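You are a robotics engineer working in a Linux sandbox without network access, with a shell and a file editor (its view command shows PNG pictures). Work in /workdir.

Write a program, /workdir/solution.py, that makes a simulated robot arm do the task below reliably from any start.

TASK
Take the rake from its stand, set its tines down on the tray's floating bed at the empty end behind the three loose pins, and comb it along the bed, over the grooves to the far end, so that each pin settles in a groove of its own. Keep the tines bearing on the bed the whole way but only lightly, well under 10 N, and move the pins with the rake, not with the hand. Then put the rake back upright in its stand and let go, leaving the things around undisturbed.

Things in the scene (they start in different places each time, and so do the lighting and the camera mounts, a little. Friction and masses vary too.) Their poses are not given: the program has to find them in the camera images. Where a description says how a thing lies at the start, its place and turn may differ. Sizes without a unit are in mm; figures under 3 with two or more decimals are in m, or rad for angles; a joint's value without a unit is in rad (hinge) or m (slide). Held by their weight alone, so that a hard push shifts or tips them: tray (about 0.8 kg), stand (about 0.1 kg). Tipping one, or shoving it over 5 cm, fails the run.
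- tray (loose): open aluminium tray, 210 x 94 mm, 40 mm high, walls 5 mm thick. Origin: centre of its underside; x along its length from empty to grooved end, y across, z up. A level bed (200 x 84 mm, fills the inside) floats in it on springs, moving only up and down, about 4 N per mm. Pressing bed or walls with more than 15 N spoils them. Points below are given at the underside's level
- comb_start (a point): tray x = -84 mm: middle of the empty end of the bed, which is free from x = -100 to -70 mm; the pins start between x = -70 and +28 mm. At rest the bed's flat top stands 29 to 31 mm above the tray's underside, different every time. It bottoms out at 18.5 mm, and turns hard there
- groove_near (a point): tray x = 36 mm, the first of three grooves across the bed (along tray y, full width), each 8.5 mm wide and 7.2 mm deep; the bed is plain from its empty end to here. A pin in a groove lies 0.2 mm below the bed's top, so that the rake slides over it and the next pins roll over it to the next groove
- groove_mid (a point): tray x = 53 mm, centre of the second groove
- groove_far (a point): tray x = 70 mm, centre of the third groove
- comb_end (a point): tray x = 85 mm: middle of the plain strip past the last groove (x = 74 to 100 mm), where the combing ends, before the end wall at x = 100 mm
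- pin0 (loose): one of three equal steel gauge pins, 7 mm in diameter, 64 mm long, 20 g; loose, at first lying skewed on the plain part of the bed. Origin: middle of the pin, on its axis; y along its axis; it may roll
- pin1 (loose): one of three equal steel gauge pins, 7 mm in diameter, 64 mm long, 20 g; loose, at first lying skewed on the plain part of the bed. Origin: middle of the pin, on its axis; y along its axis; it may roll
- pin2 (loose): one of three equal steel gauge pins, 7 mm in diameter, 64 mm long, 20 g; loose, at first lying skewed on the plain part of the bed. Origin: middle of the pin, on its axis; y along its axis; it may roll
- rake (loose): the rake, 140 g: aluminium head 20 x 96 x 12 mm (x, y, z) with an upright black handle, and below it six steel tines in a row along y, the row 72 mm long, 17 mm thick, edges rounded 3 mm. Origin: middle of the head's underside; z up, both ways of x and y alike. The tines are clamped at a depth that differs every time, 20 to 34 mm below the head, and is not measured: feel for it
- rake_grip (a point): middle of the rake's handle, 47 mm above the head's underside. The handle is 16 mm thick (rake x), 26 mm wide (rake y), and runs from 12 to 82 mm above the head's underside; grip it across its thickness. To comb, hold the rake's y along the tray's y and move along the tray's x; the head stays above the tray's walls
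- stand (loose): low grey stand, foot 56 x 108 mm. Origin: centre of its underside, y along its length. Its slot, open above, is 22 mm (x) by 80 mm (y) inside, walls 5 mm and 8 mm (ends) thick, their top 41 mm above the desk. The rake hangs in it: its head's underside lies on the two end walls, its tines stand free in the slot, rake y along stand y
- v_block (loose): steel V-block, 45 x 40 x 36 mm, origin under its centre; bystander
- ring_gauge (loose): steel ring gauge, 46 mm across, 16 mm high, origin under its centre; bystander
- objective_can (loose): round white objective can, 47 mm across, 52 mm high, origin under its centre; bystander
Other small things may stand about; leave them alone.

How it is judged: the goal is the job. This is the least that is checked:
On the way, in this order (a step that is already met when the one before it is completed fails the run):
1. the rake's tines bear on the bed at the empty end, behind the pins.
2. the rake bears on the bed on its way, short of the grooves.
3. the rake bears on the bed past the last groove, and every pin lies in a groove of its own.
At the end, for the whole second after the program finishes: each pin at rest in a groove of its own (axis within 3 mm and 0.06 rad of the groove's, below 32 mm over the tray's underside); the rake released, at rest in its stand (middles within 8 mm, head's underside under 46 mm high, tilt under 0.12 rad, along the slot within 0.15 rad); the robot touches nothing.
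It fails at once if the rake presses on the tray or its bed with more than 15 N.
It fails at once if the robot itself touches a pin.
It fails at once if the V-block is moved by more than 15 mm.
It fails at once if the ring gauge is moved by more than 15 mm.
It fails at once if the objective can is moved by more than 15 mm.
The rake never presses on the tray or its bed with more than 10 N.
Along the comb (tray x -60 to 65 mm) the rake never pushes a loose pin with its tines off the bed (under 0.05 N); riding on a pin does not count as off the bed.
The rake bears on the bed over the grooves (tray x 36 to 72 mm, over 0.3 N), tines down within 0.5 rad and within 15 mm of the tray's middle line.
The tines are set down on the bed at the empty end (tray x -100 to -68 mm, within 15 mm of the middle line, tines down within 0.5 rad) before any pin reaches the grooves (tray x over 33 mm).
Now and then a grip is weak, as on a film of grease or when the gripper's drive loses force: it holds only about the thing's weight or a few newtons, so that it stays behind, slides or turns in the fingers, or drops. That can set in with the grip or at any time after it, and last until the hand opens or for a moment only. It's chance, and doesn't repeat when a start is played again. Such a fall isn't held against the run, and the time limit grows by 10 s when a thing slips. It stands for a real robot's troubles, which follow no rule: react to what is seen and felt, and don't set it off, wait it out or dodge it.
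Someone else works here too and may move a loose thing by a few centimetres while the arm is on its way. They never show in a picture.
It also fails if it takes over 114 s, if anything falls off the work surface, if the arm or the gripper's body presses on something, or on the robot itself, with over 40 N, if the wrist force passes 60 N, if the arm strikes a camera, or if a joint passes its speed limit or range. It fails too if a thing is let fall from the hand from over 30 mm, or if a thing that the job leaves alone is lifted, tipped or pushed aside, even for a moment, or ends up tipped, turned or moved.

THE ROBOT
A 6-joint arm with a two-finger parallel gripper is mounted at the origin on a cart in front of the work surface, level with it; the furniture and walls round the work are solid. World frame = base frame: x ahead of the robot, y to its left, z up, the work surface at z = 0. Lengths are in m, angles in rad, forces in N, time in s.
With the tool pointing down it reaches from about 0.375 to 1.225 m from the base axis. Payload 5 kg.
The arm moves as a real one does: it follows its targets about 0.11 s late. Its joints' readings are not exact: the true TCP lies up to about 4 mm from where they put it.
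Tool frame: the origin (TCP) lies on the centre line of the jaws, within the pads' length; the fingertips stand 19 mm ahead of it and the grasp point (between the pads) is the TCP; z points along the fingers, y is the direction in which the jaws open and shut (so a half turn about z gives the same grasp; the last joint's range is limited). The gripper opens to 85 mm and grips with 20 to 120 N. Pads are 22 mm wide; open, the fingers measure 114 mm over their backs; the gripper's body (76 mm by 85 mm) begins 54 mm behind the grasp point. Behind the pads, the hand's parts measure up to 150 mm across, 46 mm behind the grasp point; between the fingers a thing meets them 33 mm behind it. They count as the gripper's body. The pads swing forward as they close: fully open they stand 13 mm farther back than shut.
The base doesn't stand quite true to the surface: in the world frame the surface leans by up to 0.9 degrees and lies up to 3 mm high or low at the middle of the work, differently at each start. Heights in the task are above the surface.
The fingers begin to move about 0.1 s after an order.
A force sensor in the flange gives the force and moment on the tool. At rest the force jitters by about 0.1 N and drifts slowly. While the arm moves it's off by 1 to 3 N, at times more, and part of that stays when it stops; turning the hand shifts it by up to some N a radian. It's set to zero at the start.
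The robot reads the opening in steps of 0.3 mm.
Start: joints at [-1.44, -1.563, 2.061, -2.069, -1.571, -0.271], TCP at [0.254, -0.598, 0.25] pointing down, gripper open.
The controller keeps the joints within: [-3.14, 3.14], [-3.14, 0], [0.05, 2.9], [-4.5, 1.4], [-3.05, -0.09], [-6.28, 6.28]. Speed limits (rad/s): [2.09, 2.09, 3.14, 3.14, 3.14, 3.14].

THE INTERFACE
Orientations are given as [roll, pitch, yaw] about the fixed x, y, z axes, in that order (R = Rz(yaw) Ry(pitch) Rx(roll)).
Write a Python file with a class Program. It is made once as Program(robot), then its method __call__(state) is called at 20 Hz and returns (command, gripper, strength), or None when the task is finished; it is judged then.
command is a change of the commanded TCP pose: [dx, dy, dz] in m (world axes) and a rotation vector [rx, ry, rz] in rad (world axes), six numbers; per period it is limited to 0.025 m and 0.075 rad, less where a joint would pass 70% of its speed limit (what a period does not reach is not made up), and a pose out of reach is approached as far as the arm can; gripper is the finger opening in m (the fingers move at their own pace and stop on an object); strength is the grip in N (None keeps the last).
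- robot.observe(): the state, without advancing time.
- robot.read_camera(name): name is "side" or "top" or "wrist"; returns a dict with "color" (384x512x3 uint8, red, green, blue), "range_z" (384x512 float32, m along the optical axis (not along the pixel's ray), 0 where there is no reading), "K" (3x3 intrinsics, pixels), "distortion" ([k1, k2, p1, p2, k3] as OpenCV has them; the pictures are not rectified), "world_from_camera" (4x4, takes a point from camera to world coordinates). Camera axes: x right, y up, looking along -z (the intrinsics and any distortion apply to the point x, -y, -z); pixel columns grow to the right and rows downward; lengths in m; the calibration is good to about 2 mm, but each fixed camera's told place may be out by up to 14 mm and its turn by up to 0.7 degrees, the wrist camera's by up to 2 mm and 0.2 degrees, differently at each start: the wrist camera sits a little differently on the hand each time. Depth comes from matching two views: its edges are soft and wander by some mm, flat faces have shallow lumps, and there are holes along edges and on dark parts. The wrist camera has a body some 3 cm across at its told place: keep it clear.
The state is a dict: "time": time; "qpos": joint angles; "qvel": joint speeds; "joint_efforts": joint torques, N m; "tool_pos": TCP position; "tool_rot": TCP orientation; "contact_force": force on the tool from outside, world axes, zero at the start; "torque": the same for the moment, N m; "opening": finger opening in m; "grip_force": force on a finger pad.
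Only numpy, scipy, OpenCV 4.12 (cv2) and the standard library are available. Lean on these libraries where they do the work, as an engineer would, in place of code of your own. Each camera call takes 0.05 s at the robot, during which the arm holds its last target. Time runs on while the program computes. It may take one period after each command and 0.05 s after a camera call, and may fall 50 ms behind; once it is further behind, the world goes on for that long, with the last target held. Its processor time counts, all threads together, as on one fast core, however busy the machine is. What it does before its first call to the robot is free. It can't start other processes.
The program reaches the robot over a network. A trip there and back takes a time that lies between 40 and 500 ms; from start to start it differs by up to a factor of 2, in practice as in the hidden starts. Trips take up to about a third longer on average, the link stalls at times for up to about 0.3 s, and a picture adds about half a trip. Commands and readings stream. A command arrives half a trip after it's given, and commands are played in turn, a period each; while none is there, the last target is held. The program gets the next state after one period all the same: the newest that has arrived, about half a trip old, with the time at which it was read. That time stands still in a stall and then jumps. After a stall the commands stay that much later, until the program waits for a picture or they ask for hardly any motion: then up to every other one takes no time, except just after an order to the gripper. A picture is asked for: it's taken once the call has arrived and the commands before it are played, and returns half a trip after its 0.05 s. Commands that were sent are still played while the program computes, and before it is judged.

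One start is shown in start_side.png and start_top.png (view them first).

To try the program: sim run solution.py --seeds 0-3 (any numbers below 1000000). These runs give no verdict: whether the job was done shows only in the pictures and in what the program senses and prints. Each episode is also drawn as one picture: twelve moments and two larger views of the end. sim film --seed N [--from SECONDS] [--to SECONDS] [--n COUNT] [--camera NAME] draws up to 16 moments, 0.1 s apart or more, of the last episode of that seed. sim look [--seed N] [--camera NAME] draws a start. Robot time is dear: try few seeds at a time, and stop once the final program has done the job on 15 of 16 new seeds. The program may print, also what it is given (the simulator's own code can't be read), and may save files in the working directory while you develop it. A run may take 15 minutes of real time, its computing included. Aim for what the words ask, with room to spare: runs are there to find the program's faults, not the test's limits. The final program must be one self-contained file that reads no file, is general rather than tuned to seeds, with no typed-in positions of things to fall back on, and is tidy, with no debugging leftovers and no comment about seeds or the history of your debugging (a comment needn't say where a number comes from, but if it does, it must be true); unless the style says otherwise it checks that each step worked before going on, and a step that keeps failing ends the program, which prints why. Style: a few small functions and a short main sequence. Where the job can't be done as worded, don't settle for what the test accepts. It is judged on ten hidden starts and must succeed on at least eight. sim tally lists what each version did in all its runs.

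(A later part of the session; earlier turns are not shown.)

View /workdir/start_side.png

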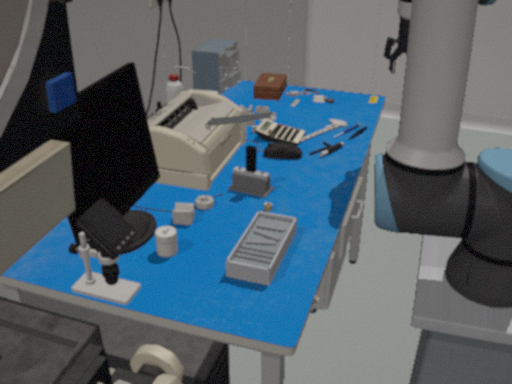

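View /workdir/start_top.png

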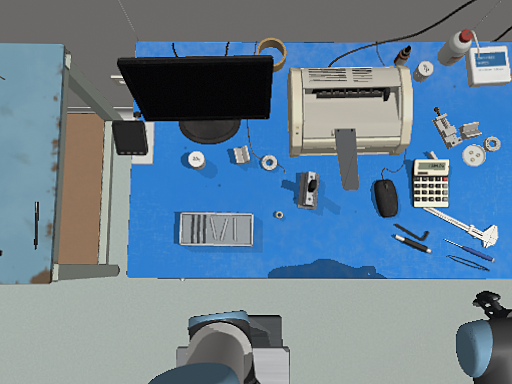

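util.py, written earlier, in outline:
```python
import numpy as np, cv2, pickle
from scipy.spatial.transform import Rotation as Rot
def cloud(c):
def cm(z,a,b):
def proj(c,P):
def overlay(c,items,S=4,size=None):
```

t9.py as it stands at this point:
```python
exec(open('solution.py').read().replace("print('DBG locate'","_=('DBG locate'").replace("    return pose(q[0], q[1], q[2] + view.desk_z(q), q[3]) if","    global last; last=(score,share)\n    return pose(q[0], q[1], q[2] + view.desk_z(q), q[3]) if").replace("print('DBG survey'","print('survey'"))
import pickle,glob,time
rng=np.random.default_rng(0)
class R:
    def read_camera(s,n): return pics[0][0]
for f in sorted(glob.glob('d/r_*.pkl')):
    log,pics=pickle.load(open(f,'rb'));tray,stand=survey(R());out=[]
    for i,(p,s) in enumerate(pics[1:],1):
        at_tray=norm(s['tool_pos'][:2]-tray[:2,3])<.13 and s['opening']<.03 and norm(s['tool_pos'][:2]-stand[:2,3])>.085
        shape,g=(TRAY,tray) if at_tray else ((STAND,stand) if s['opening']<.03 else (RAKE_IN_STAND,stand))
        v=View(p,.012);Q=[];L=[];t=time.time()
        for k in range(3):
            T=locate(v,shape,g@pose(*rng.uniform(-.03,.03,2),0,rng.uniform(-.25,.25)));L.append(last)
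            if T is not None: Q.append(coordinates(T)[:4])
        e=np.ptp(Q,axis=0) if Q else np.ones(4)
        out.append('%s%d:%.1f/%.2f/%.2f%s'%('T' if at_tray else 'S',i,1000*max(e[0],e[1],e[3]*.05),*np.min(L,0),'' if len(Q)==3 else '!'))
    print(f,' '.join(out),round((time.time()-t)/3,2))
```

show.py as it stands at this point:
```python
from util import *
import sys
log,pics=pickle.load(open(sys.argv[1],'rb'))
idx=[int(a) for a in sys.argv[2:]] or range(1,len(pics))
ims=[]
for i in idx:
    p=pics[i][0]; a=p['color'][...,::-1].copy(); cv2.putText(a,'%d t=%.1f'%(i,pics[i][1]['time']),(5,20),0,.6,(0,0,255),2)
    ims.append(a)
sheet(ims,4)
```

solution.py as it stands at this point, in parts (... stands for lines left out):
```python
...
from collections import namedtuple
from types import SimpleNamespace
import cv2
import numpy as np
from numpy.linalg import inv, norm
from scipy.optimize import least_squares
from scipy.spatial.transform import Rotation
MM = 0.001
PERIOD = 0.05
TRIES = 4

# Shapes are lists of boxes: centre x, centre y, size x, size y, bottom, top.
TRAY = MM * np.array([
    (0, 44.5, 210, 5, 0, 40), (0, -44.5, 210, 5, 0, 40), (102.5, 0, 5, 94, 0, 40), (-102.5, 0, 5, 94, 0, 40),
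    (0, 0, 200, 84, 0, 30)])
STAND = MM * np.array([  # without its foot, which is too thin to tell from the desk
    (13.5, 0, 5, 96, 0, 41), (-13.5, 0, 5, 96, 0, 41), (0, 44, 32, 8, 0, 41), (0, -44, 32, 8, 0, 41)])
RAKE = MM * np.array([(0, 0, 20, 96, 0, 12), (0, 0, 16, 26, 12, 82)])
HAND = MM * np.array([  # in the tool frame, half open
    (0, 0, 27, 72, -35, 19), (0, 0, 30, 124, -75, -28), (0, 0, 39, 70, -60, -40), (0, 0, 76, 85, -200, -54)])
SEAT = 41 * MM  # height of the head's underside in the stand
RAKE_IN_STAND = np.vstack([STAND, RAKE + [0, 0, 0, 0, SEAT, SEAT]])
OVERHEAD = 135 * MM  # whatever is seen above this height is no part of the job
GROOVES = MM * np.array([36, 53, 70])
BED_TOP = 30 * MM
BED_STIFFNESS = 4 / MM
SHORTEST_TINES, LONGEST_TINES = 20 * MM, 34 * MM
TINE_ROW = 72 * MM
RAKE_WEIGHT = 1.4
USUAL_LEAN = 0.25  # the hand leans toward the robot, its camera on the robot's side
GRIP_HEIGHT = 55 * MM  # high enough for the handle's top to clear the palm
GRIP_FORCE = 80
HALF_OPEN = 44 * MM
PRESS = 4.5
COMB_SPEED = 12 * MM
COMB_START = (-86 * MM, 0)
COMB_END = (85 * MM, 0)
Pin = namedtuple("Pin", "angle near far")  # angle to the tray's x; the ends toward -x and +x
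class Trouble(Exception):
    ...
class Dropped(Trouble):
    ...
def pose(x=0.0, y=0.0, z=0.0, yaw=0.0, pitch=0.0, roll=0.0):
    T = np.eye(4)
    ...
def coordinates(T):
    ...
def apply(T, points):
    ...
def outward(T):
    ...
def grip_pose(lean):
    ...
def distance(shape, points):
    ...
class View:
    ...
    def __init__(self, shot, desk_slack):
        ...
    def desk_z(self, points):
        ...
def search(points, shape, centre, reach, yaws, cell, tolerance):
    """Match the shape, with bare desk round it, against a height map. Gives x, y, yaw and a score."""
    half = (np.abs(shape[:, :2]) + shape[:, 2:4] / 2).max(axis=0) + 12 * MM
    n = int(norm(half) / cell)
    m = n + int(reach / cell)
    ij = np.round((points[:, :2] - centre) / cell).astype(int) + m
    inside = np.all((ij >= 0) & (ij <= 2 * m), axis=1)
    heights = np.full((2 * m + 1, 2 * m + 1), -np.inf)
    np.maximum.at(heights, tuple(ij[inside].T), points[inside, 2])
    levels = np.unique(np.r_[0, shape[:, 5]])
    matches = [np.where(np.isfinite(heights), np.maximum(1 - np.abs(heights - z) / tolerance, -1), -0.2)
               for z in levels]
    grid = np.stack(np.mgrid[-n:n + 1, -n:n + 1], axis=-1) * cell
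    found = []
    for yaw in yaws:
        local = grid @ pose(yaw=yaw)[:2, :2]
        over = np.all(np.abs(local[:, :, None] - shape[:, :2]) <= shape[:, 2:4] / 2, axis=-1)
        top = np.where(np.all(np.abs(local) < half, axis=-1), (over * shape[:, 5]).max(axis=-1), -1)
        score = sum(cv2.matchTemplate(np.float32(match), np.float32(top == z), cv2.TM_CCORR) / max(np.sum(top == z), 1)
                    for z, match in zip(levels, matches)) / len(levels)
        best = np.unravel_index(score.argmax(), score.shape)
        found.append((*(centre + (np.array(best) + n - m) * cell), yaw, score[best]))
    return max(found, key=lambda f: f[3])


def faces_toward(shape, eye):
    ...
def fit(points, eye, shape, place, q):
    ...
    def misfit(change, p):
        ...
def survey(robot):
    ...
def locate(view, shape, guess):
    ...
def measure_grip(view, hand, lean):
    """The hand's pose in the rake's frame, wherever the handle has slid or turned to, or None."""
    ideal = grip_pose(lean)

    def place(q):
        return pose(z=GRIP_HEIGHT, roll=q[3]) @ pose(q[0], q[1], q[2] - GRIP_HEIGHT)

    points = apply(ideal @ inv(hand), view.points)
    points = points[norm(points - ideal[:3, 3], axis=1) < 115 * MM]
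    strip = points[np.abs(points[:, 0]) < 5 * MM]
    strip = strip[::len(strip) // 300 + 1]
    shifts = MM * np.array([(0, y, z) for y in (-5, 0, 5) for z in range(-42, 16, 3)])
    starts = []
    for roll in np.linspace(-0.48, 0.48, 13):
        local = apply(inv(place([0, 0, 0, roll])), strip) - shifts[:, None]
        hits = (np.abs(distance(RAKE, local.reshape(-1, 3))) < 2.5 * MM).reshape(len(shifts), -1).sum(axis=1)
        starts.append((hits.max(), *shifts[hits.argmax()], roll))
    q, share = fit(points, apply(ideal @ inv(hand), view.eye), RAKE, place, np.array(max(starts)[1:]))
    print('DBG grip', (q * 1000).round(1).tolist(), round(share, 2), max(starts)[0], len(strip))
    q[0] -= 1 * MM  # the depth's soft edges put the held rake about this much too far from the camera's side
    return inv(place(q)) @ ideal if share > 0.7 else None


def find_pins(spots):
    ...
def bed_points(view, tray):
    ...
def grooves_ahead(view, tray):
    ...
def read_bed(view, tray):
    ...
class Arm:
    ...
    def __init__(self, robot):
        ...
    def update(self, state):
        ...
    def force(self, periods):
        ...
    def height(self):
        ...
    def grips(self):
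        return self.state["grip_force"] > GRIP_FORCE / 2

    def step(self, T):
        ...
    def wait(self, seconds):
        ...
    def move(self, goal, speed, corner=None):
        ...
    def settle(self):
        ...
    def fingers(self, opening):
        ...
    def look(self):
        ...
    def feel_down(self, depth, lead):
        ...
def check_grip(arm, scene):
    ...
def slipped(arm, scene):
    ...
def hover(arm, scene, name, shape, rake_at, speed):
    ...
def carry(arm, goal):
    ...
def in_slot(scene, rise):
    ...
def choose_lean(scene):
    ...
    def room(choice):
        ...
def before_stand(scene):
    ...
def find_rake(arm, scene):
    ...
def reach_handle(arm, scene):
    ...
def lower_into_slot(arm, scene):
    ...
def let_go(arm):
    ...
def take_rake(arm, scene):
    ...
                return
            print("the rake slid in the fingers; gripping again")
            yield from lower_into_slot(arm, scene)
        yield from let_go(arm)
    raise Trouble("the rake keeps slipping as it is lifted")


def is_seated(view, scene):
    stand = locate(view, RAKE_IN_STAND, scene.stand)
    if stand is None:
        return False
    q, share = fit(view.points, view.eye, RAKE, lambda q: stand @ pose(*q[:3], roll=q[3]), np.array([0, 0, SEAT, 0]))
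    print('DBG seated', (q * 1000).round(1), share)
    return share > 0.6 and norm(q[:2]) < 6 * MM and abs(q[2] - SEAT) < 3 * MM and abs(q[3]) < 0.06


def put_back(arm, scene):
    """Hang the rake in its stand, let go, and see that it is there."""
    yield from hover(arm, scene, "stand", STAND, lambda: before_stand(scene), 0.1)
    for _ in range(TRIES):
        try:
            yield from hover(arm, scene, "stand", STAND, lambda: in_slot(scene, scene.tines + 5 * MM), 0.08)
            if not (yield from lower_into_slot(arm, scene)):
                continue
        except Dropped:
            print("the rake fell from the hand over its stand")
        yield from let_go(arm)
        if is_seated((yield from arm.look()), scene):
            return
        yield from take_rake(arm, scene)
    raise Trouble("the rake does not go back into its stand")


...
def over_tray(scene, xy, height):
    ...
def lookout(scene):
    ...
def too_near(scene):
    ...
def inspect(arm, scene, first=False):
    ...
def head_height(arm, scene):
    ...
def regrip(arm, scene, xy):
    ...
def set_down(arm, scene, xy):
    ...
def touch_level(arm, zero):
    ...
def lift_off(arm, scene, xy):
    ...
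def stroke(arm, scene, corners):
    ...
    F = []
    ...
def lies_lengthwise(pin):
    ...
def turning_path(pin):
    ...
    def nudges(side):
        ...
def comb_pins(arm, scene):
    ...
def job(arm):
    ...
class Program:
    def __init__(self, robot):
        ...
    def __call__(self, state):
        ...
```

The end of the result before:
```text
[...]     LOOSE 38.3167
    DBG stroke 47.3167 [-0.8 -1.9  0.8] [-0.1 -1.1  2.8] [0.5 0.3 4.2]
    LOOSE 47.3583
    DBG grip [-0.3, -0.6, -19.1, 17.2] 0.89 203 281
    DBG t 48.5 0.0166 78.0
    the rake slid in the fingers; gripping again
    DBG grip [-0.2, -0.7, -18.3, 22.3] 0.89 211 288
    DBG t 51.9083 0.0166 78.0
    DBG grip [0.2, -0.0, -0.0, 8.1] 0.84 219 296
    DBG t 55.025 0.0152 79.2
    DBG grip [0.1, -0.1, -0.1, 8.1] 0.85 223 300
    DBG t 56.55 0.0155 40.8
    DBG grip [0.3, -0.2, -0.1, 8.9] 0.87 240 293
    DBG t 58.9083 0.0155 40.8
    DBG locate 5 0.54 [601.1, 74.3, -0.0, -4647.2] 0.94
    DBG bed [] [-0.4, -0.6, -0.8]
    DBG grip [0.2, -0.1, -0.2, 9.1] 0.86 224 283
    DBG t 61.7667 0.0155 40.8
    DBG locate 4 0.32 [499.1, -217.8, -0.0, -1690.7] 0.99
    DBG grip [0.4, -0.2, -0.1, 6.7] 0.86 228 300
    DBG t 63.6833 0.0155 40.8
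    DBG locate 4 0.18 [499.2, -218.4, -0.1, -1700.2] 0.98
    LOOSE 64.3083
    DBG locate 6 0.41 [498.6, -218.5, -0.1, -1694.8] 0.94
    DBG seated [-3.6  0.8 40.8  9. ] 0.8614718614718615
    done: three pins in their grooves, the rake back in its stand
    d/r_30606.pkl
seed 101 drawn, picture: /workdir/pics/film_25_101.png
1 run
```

```bash
cd /workdir; python3 -c "
from util import *
log,pics=pickle.load(open('d/r_30606.pkl','rb'))
for s in log[::6]:
  if 36.5<s['time']<44 or 53.5<s['time']<56.6: print(round(s['time'],2),(s['tool_pos']*1000).round(1),s['contact_force'].round(1),s['opening'],round(s['grip_force'],1))
"
```

```text
36.71 [604.5  33.5 115.6] [ 8.3 -5.6  3.6] 0.015231999999999999 78.3
37.0 [604.3  37.  115.6] [ 8.3 -6.   3.7] 0.015231999999999999 78.3
37.28 [604.1  40.4 115.6] [ 8.5 -5.3  3.4] 0.015231999999999999 78.3
37.62 [603.8  44.4 115.6] [ 8.6 -5.5  3.5] 0.015231999999999999 78.3
37.89 [603.6  47.7 115.5] [ 8.6 -6.   3.3] 0.015231999999999999 78.3
38.22 [603.4  51.5 115.5] [ 8.3 -5.9  3.6] 0.015231999999999999 78.3
38.5 [603.1  54.9 115.5] [ 7.7 -5.   3.7] 0.015231999999999999 78.3
38.79 [602.7  58.5 115.2] [ 8.4 -5.4  1.5] 0.016592 0.4
39.11 [602.5  62.2 115.1] [ 7.7 -6.1  1.4] 0.016592 0.6
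39.41 [602.3  65.8 114.9] [ 7.7 -5.8  2.7] 0.016592 0.8
39.67 [602.2  69.  114.7] [ 8.4 -5.5  2.8] 0.016592 1.0
40.0 [601.9  72.8 114.6] [ 7.8 -6.2  3.6] 0.016592 1.1
40.31 [601.7  76.5 114.6] [ 8.2 -6.1  3.5] 0.016592 1.2
40.61 [601.5  80.1 114.5] [ 7.9 -5.9  3.8] 0.016592 1.4
40.91 [601.3  83.7 114.4] [ 8.3 -5.5  2.9] 0.016592 1.4
41.17 [601.1  86.9 114.4] [ 8.5 -6.   3.5] 0.016592 1.4
41.49 [600.8  90.6 114.3] [ 8.4 -6.3  4.1] 0.016592 1.7
41.77 [600.6  94.  114.3] [ 8.3 -6.1  3.8] 0.016592 1.3
42.09 [600.4  97.8 114.3] [ 8.2 -5.9  3.6] 0.016592 1.5
42.41 [600.1 101.6 114.3] [ 8.  -6.2  3.3] 0.016592 1.7
42.72 [599.9 105.3 114.2] [ 8.1 -5.5  4.1] 0.016592 1.7
43.02 [599.6 108.8 114.1] [ 8.3 -6.1  3.6] 0.016592 2.5
43.3 [599.4 112.2 114.1] [ 7.8 -4.8  3.3] 0.016592 0.7
43.59 [599.1 115.7 114. ] [ 8.5 -5.9  1.8] 0.016592 0.7
43.88 [598.9 119.2 113.8] [ 7.5 -5.7  2.8] 0.016592 1.1
53.56 [596.3 158.1 128.5] [ 7.8 -4.9  1.4] 0.028016 0.0
53.86 [595.9 158.8 119. ] [ 8.2 -4.4  2.5] 0.028016 0.0
54.13 [595.7 159.  115. ] [ 7.7 -4.7  2. ] 0.028016 0.0
54.44 [595.7 159.  115. ] [ 8.2 -4.7  2.4] 0.028016 0.0
54.76 [595.7 159.  115. ] [ 7.9 -4.3  2.2] 0.028016 0.0
55.02 [595.7 159.  115. ] [ 7.4 -4.6  2.7] 0.015231999999999999 79.2
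55.83 [595.7 159.  115. ] [ 8.2 -4.5  1.7] 0.015504 40.8
56.12 [595.6 158.7 120.9] [ 7.3 -4.9 -0.7] 0.015504 40.8
56.45 [595.7 158.3 131.2] [ 8.1 -4.5 -0. ] 0.015504 40.8
```

```bash
cd /workdir; python3 - <<'E'
s=open('solution.py').read()
def rep(a,b):
    global s
    assert a in s,a
    s=s.replace(a,b)
rep('''STAND = MM * np.array([  # without its foot, which is too thin to tell from the desk
    (13.5, 0, 5, 96, 0, 41), (-13.5, 0, 5, 96, 0, 41), (0, 44, 32, 8, 0, 41), (0, -44, 32, 8, 0, 41)])''','''STAND = MM * np.array([
    (0, 0, 56, 108, 0, 4), (13.5, 0, 5, 96, 4, 41), (-13.5, 0, 5, 96, 4, 41),
    (0, 44, 32, 8, 4, 41), (0, -44, 32, 8, 4, 41)])''')
rep('''        score = sum(cv2.matchTemplate(np.float32(match), np.float32(top == z), cv2.TM_CCORR) / max(np.sum(top == z), 1)
                    for z, match in zip(levels, matches)) / len(levels)
''','''        scores = [cv2.matchTemplate(np.float32(match), np.float32(top == z), cv2.TM_CCORR) / max(np.sum(top == z), 1)
                  for z, match in zip(levels, matches)]
        score = np.average(scores, axis=0, weights=np.where(levels > 8 * MM, 1, 0.7))
''')
a=s.index('def is_seated');b=s.index('def put_back')
s=s[:a]+'''def is_seated(view, scene):
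    """Whether the handle's top is seen where it belongs over the stand."""
    stand = locate(view, RAKE_IN_STAND, scene.stand)
    if stand is None:
        return False
    p = apply(inv(stand), view.points) - [0, 0, RAKE_IN_STAND[:, 5].max()]
    top = p[np.all(np.abs(p) < np.array([5, 8, 30]) * MM, axis=1), 2]
    print('DBG seated', len(top), np.median(top))
    return len(top) > 10 and abs(np.median(top)) < 3 * MM


'''+s[b:]
rep('self.state["grip_force"] > GRIP_FORCE / 2','self.state["grip_force"] > GRIP_FORCE / 5')
rep("    q[0] -= 1 * MM  #","    q[0] = np.clip(q[0], -2 * MM, 2 * MM)  # the pads centre the handle: this is only the camera's error\n    q[0] -= 1 * MM  #")
open('solution.py','w').write(s)
E
python3 t9.py | sed -E 's/ T[0-9]+:0\.[0-9][^ ]*//g'
(cat solution.py; echo "HOOKS=[('set_down',1,0.9),('hover',3,0.9)]"; cat slip.txt wrap.txt) | sed 's/\.0166,20/.0172,20/' > dev.py; sim run dev.py --seeds 103
```

```text
survey [0.566 0.055 1.95  0.549] [ 0.486 -0.245  1.35   0.449]
d/r_18401.pkl S1:0.1/0.46/0.89 S2:0.1/0.33/0.95 S3:0.0/0.31/1.00 S8:0.0/0.29/0.99 S9:0.0/0.31/1.00 S10:0.0/0.30/0.97 0.25
survey [0.538 0.03  1.35  0.506] [ 0.578 -0.345  1.2    0.276]
d/r_23104.pkl S1:0.0/0.48/0.88 S2:0.2/0.46/0.96 S3:0.1/0.22/0.99 S9:1.2/0.22/0.96 S10:0.2/0.30/0.97 S11:0.3/0.48/0.95 0.27
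survey [0.602 0.064 1.65  0.553] [ 0.497 -0.226  1.5    0.496]
d/r_30606.pkl S1:0.3/0.49/0.90 S2:0.1/0.52/0.95 S3:0.0/0.43/0.92 S4:0.1/0.54/0.95 S5:0.0/0.42/0.98 T10:1.4/0.47/0.93 S13:0.0/0.38/0.99 S14:0.0/0.39/0.98 S15:0.2/0.52/0.94 0.27
survey [0.59  0.118 1.35  0.533] [ 0.49  -0.252  1.35   0.547]
d/r_35481.pkl S1:0.3/0.48/0.88 S2:0.2/0.55/0.95 S3:0.0/0.42/0.97 S13:0.0/0.27/0.97 S14:0.0/0.42/0.97 S15:0.0/0.52/0.95 0.22
survey [0.541 0.135 1.8   0.548] [ 0.456 -0.34   1.65   0.418]
d/r_44429.pkl S1:0.0/0.49/0.91 S2:0.2/0.53/0.94 S3:0.3/0.41/0.98 T6:1.6/0.48/0.93 S8:0.0/0.22/0.97 S9:0.0/0.40/0.98 S10:0.2/0.51/0.95 0.25
survey [0.483 0.054 1.5   0.505] [ 0.513 -0.211  1.8    0.52 ]
d/r_44670.pkl S1:0.0/0.52/0.90 S2:0.0/0.53/0.95 S3:0.0/0.40/0.98 S8:1.0/0.28/0.95 S9:0.4/0.41/0.98 S10:0.0/0.54/0.94 0.24
survey [ 0.536 -0.015  1.35   0.547] [ 0.561 -0.22   1.35   0.493]
d/r_63231.pkl S1:0.1/0.47/0.89 S2:0.0/0.50/0.94 S3:0.0/0.42/0.98 0.26
survey [0.569 0.068 1.5   0.536] [ 0.549 -0.357  1.35   0.321]
d/r_66773.pkl S1:0.4/0.51/0.90 S2:0.2/0.51/0.96 S3:0.2/0.39/0.99 S13:1.5/0.16/0.96 S14:0.1/0.37/0.99 S15:0.2/0.52/0.97 0.25
survey [0.441 0.148 1.5   0.477] [ 0.476 -0.377  1.8    0.444]
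d/r_68147.pkl S1:1.0/0.52/0.87 S2:0.1/0.53/0.93 S3:0.0/0.41/0.98 S8:0.0/0.26/0.97 S9:0.3/0.40/0.97 S10:0.0/0.56/0.95 0.26
survey [0.447 0.061 1.65  0.522] [ 0.502 -0.269  1.5    0.478]
d/r_75833.pkl S1:0.2/0.43/0.86 S2:0.0/0.54/0.95 S3:0.0/0.41/0.98 S13:0.0/0.28/0.97 S14:0.0/0.41/0.98 S15:0.0/0.52/0.94 0.25
survey [0.54  0.075 1.35  0.511] [ 0.45  -0.375  1.65   0.583]
d/r_8519.pkl S1:0.0/0.49/0.89 S2:0.1/0.52/0.95 S3:0.3/0.41/0.98 S9:0.1/0.26/0.95 S10:0.0/0.39/0.98 S11:0.4/0.55/0.94 0.24
survey [0.564 0.091 1.8   0.52 ] [ 0.504 -0.344  1.35   0.292]
d/r_86568.pkl S1:0.2/0.49/0.90 S2:0.0/0.52/0.95 S3:0.0/0.41/0.98 T11:1.6/0.49/0.95 S13:0.0/0.27/0.96 S14:0.0/0.39/0.98 S15:0.4/0.53/0.94 0.27
survey [ 0.491 -0.057  1.2    0.55 ] [ 0.526 -0.252  1.5    0.458]
d/r_98161.pkl S1:0.0/0.49/0.90 S2:0.1/0.51/0.94 S3:0.0/0.38/0.98 S13:0.5/0.26/0.96 S14:0.0/0.38/0.98 S15:0.0/0.52/0.95 0.25
seed 103: ran (56.32 s, 3.88 s of it while the program computed)
  peaks (forces smoothed over 0.04 s; joint_speed as a share of its limit): {'wrist_N': 8.12, 'joint_speed': 0.41}
  printed:
    DBG survey [0.541 0.135 1.8   0.548] [ 0.456 -0.34   1.65   0.418]
    DBG locate 7 0.5 [454.9, -353.8, -0.2, -1459.6] 0.9
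    DBG lean (0.25, 0) 0.01 290
    DBG locate 7 0.55 [454.8, -355.4, -0.2, -1456.4] 0.95
    DBG grip [-0.6, -0.5, -0.2, 7.4] 0.88 214 284
    DBG t 9.775 0.0152 77.8
    DBG grip [-0.6, -0.5, -0.3, 9.4] 0.85 226 282
    DBG t 13.9167 0.0152 77.8
    DBG locate 5 0.52 [536.6, 114.6, 0.6, -4463.5] 0.9
    DBG bed [(74, [0.0, -26.0], [17.0, 35.0]), (-80, [-26.0, 31.0], [-15.0, -33.0]), (-83, [-55.0, 29.0], [-47.0, -35.0])] [-6.8, -6.5, -6.5]
    LOOSE 14.85
    DBG grip [-2.3, -0.2, -26.0, 7.5] 0.91 213 290
    DBG t 15.5167 0.0171 78.0
    DBG locate 5 0.52 [536.6, 114.2, 0.3, -4463.2] 0.92
    the rake slid in the fingers; gripping again
    DBG grip [-2.8, 0.1, -20.9, 7.6] 0.88 201 292
    DBG t 19.3917 0.0171 78.0
    DBG grip [-0.6, 0.2, 0.5, 3.6] 0.86 203 287
    DBG t 22.3417 0.015 79.2
    DBG stroke 38.0667 [-0.4 -1.2  2.9] [ 0.2 -0.6  3.5] [0.8 1.1 4.3]
    DBG grip [-0.5, 0.2, 0.4, 6.7] 0.86 209 287
    DBG t 39.075 0.015 80.5
    DBG grip [-0.7, 0.2, 0.3, 4.3] 0.87 229 291
    DBG t 41.425 0.015 80.5
    DBG locate 5 0.57 [536.6, 114.5, 0.5, -4462.1] 0.93
    DBG bed [] [-0.6, -0.6, -0.5]
    DBG grip [-0.6, 0.2, 0.3, 5.3] 0.86 233 296
    DBG t 45.3 0.015 80.4
    DBG locate 5 0.34 [454.6, -354.4, -0.1, -1454.2] 0.99
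    LOOSE 46.225
    DBG grip [2.3, -0.2, -15.9, -414.9] 0.55 181 287
    DBG t 47.2167 0.0171 78.0
    DBG grip [2.3, 0.2, -15.7, -402.1] 0.55 194 299
    DBG t 47.7167 0.0171 78.0
    the rake fell from the hand over its stand
    DBG locate 7 0.1 [469.7, -354.7, 2.9, -1461.6] 0.52
    DBG lean (0.25, 0) 0.01 290
    DBG locate 7 0.09 [469.7, -353.9, 0.7, -1451.8] 0.57
    DBG lean (0.25, 0) 0.01 290
    DBG locate 7 0.09 [469.0, -354.3, 1.8, -1440.3] 0.55
    DBG lean (0.25, 0) 0.01 290
    DBG locate 7 0.1 [469.0, -354.0, 0.3, -1446.0] 0.56
    DBG lean (0.25, 0) 0.01 290
    DBG locate 7 0.09 [469.9, -354.2, 2.3, -1444.7] 0.55
    stopped: the rake is not found standing still in its stand
    d/r_44429.pkl
seed 103 drawn, picture: /workdir/pics/film_26_103.png
1 run
```

```bash
cd /workdir; python3 show.py d/r_44429.pkl 5 6 7 10 11 12 13 14; sim film --seed 103 --from 45.8 --to 49 --n 12 --camera side
```

View /workdir/m.png

View /workdir/pics/film_26_103.png

```text
picture: /workdir/pics/part_3_103.png
```

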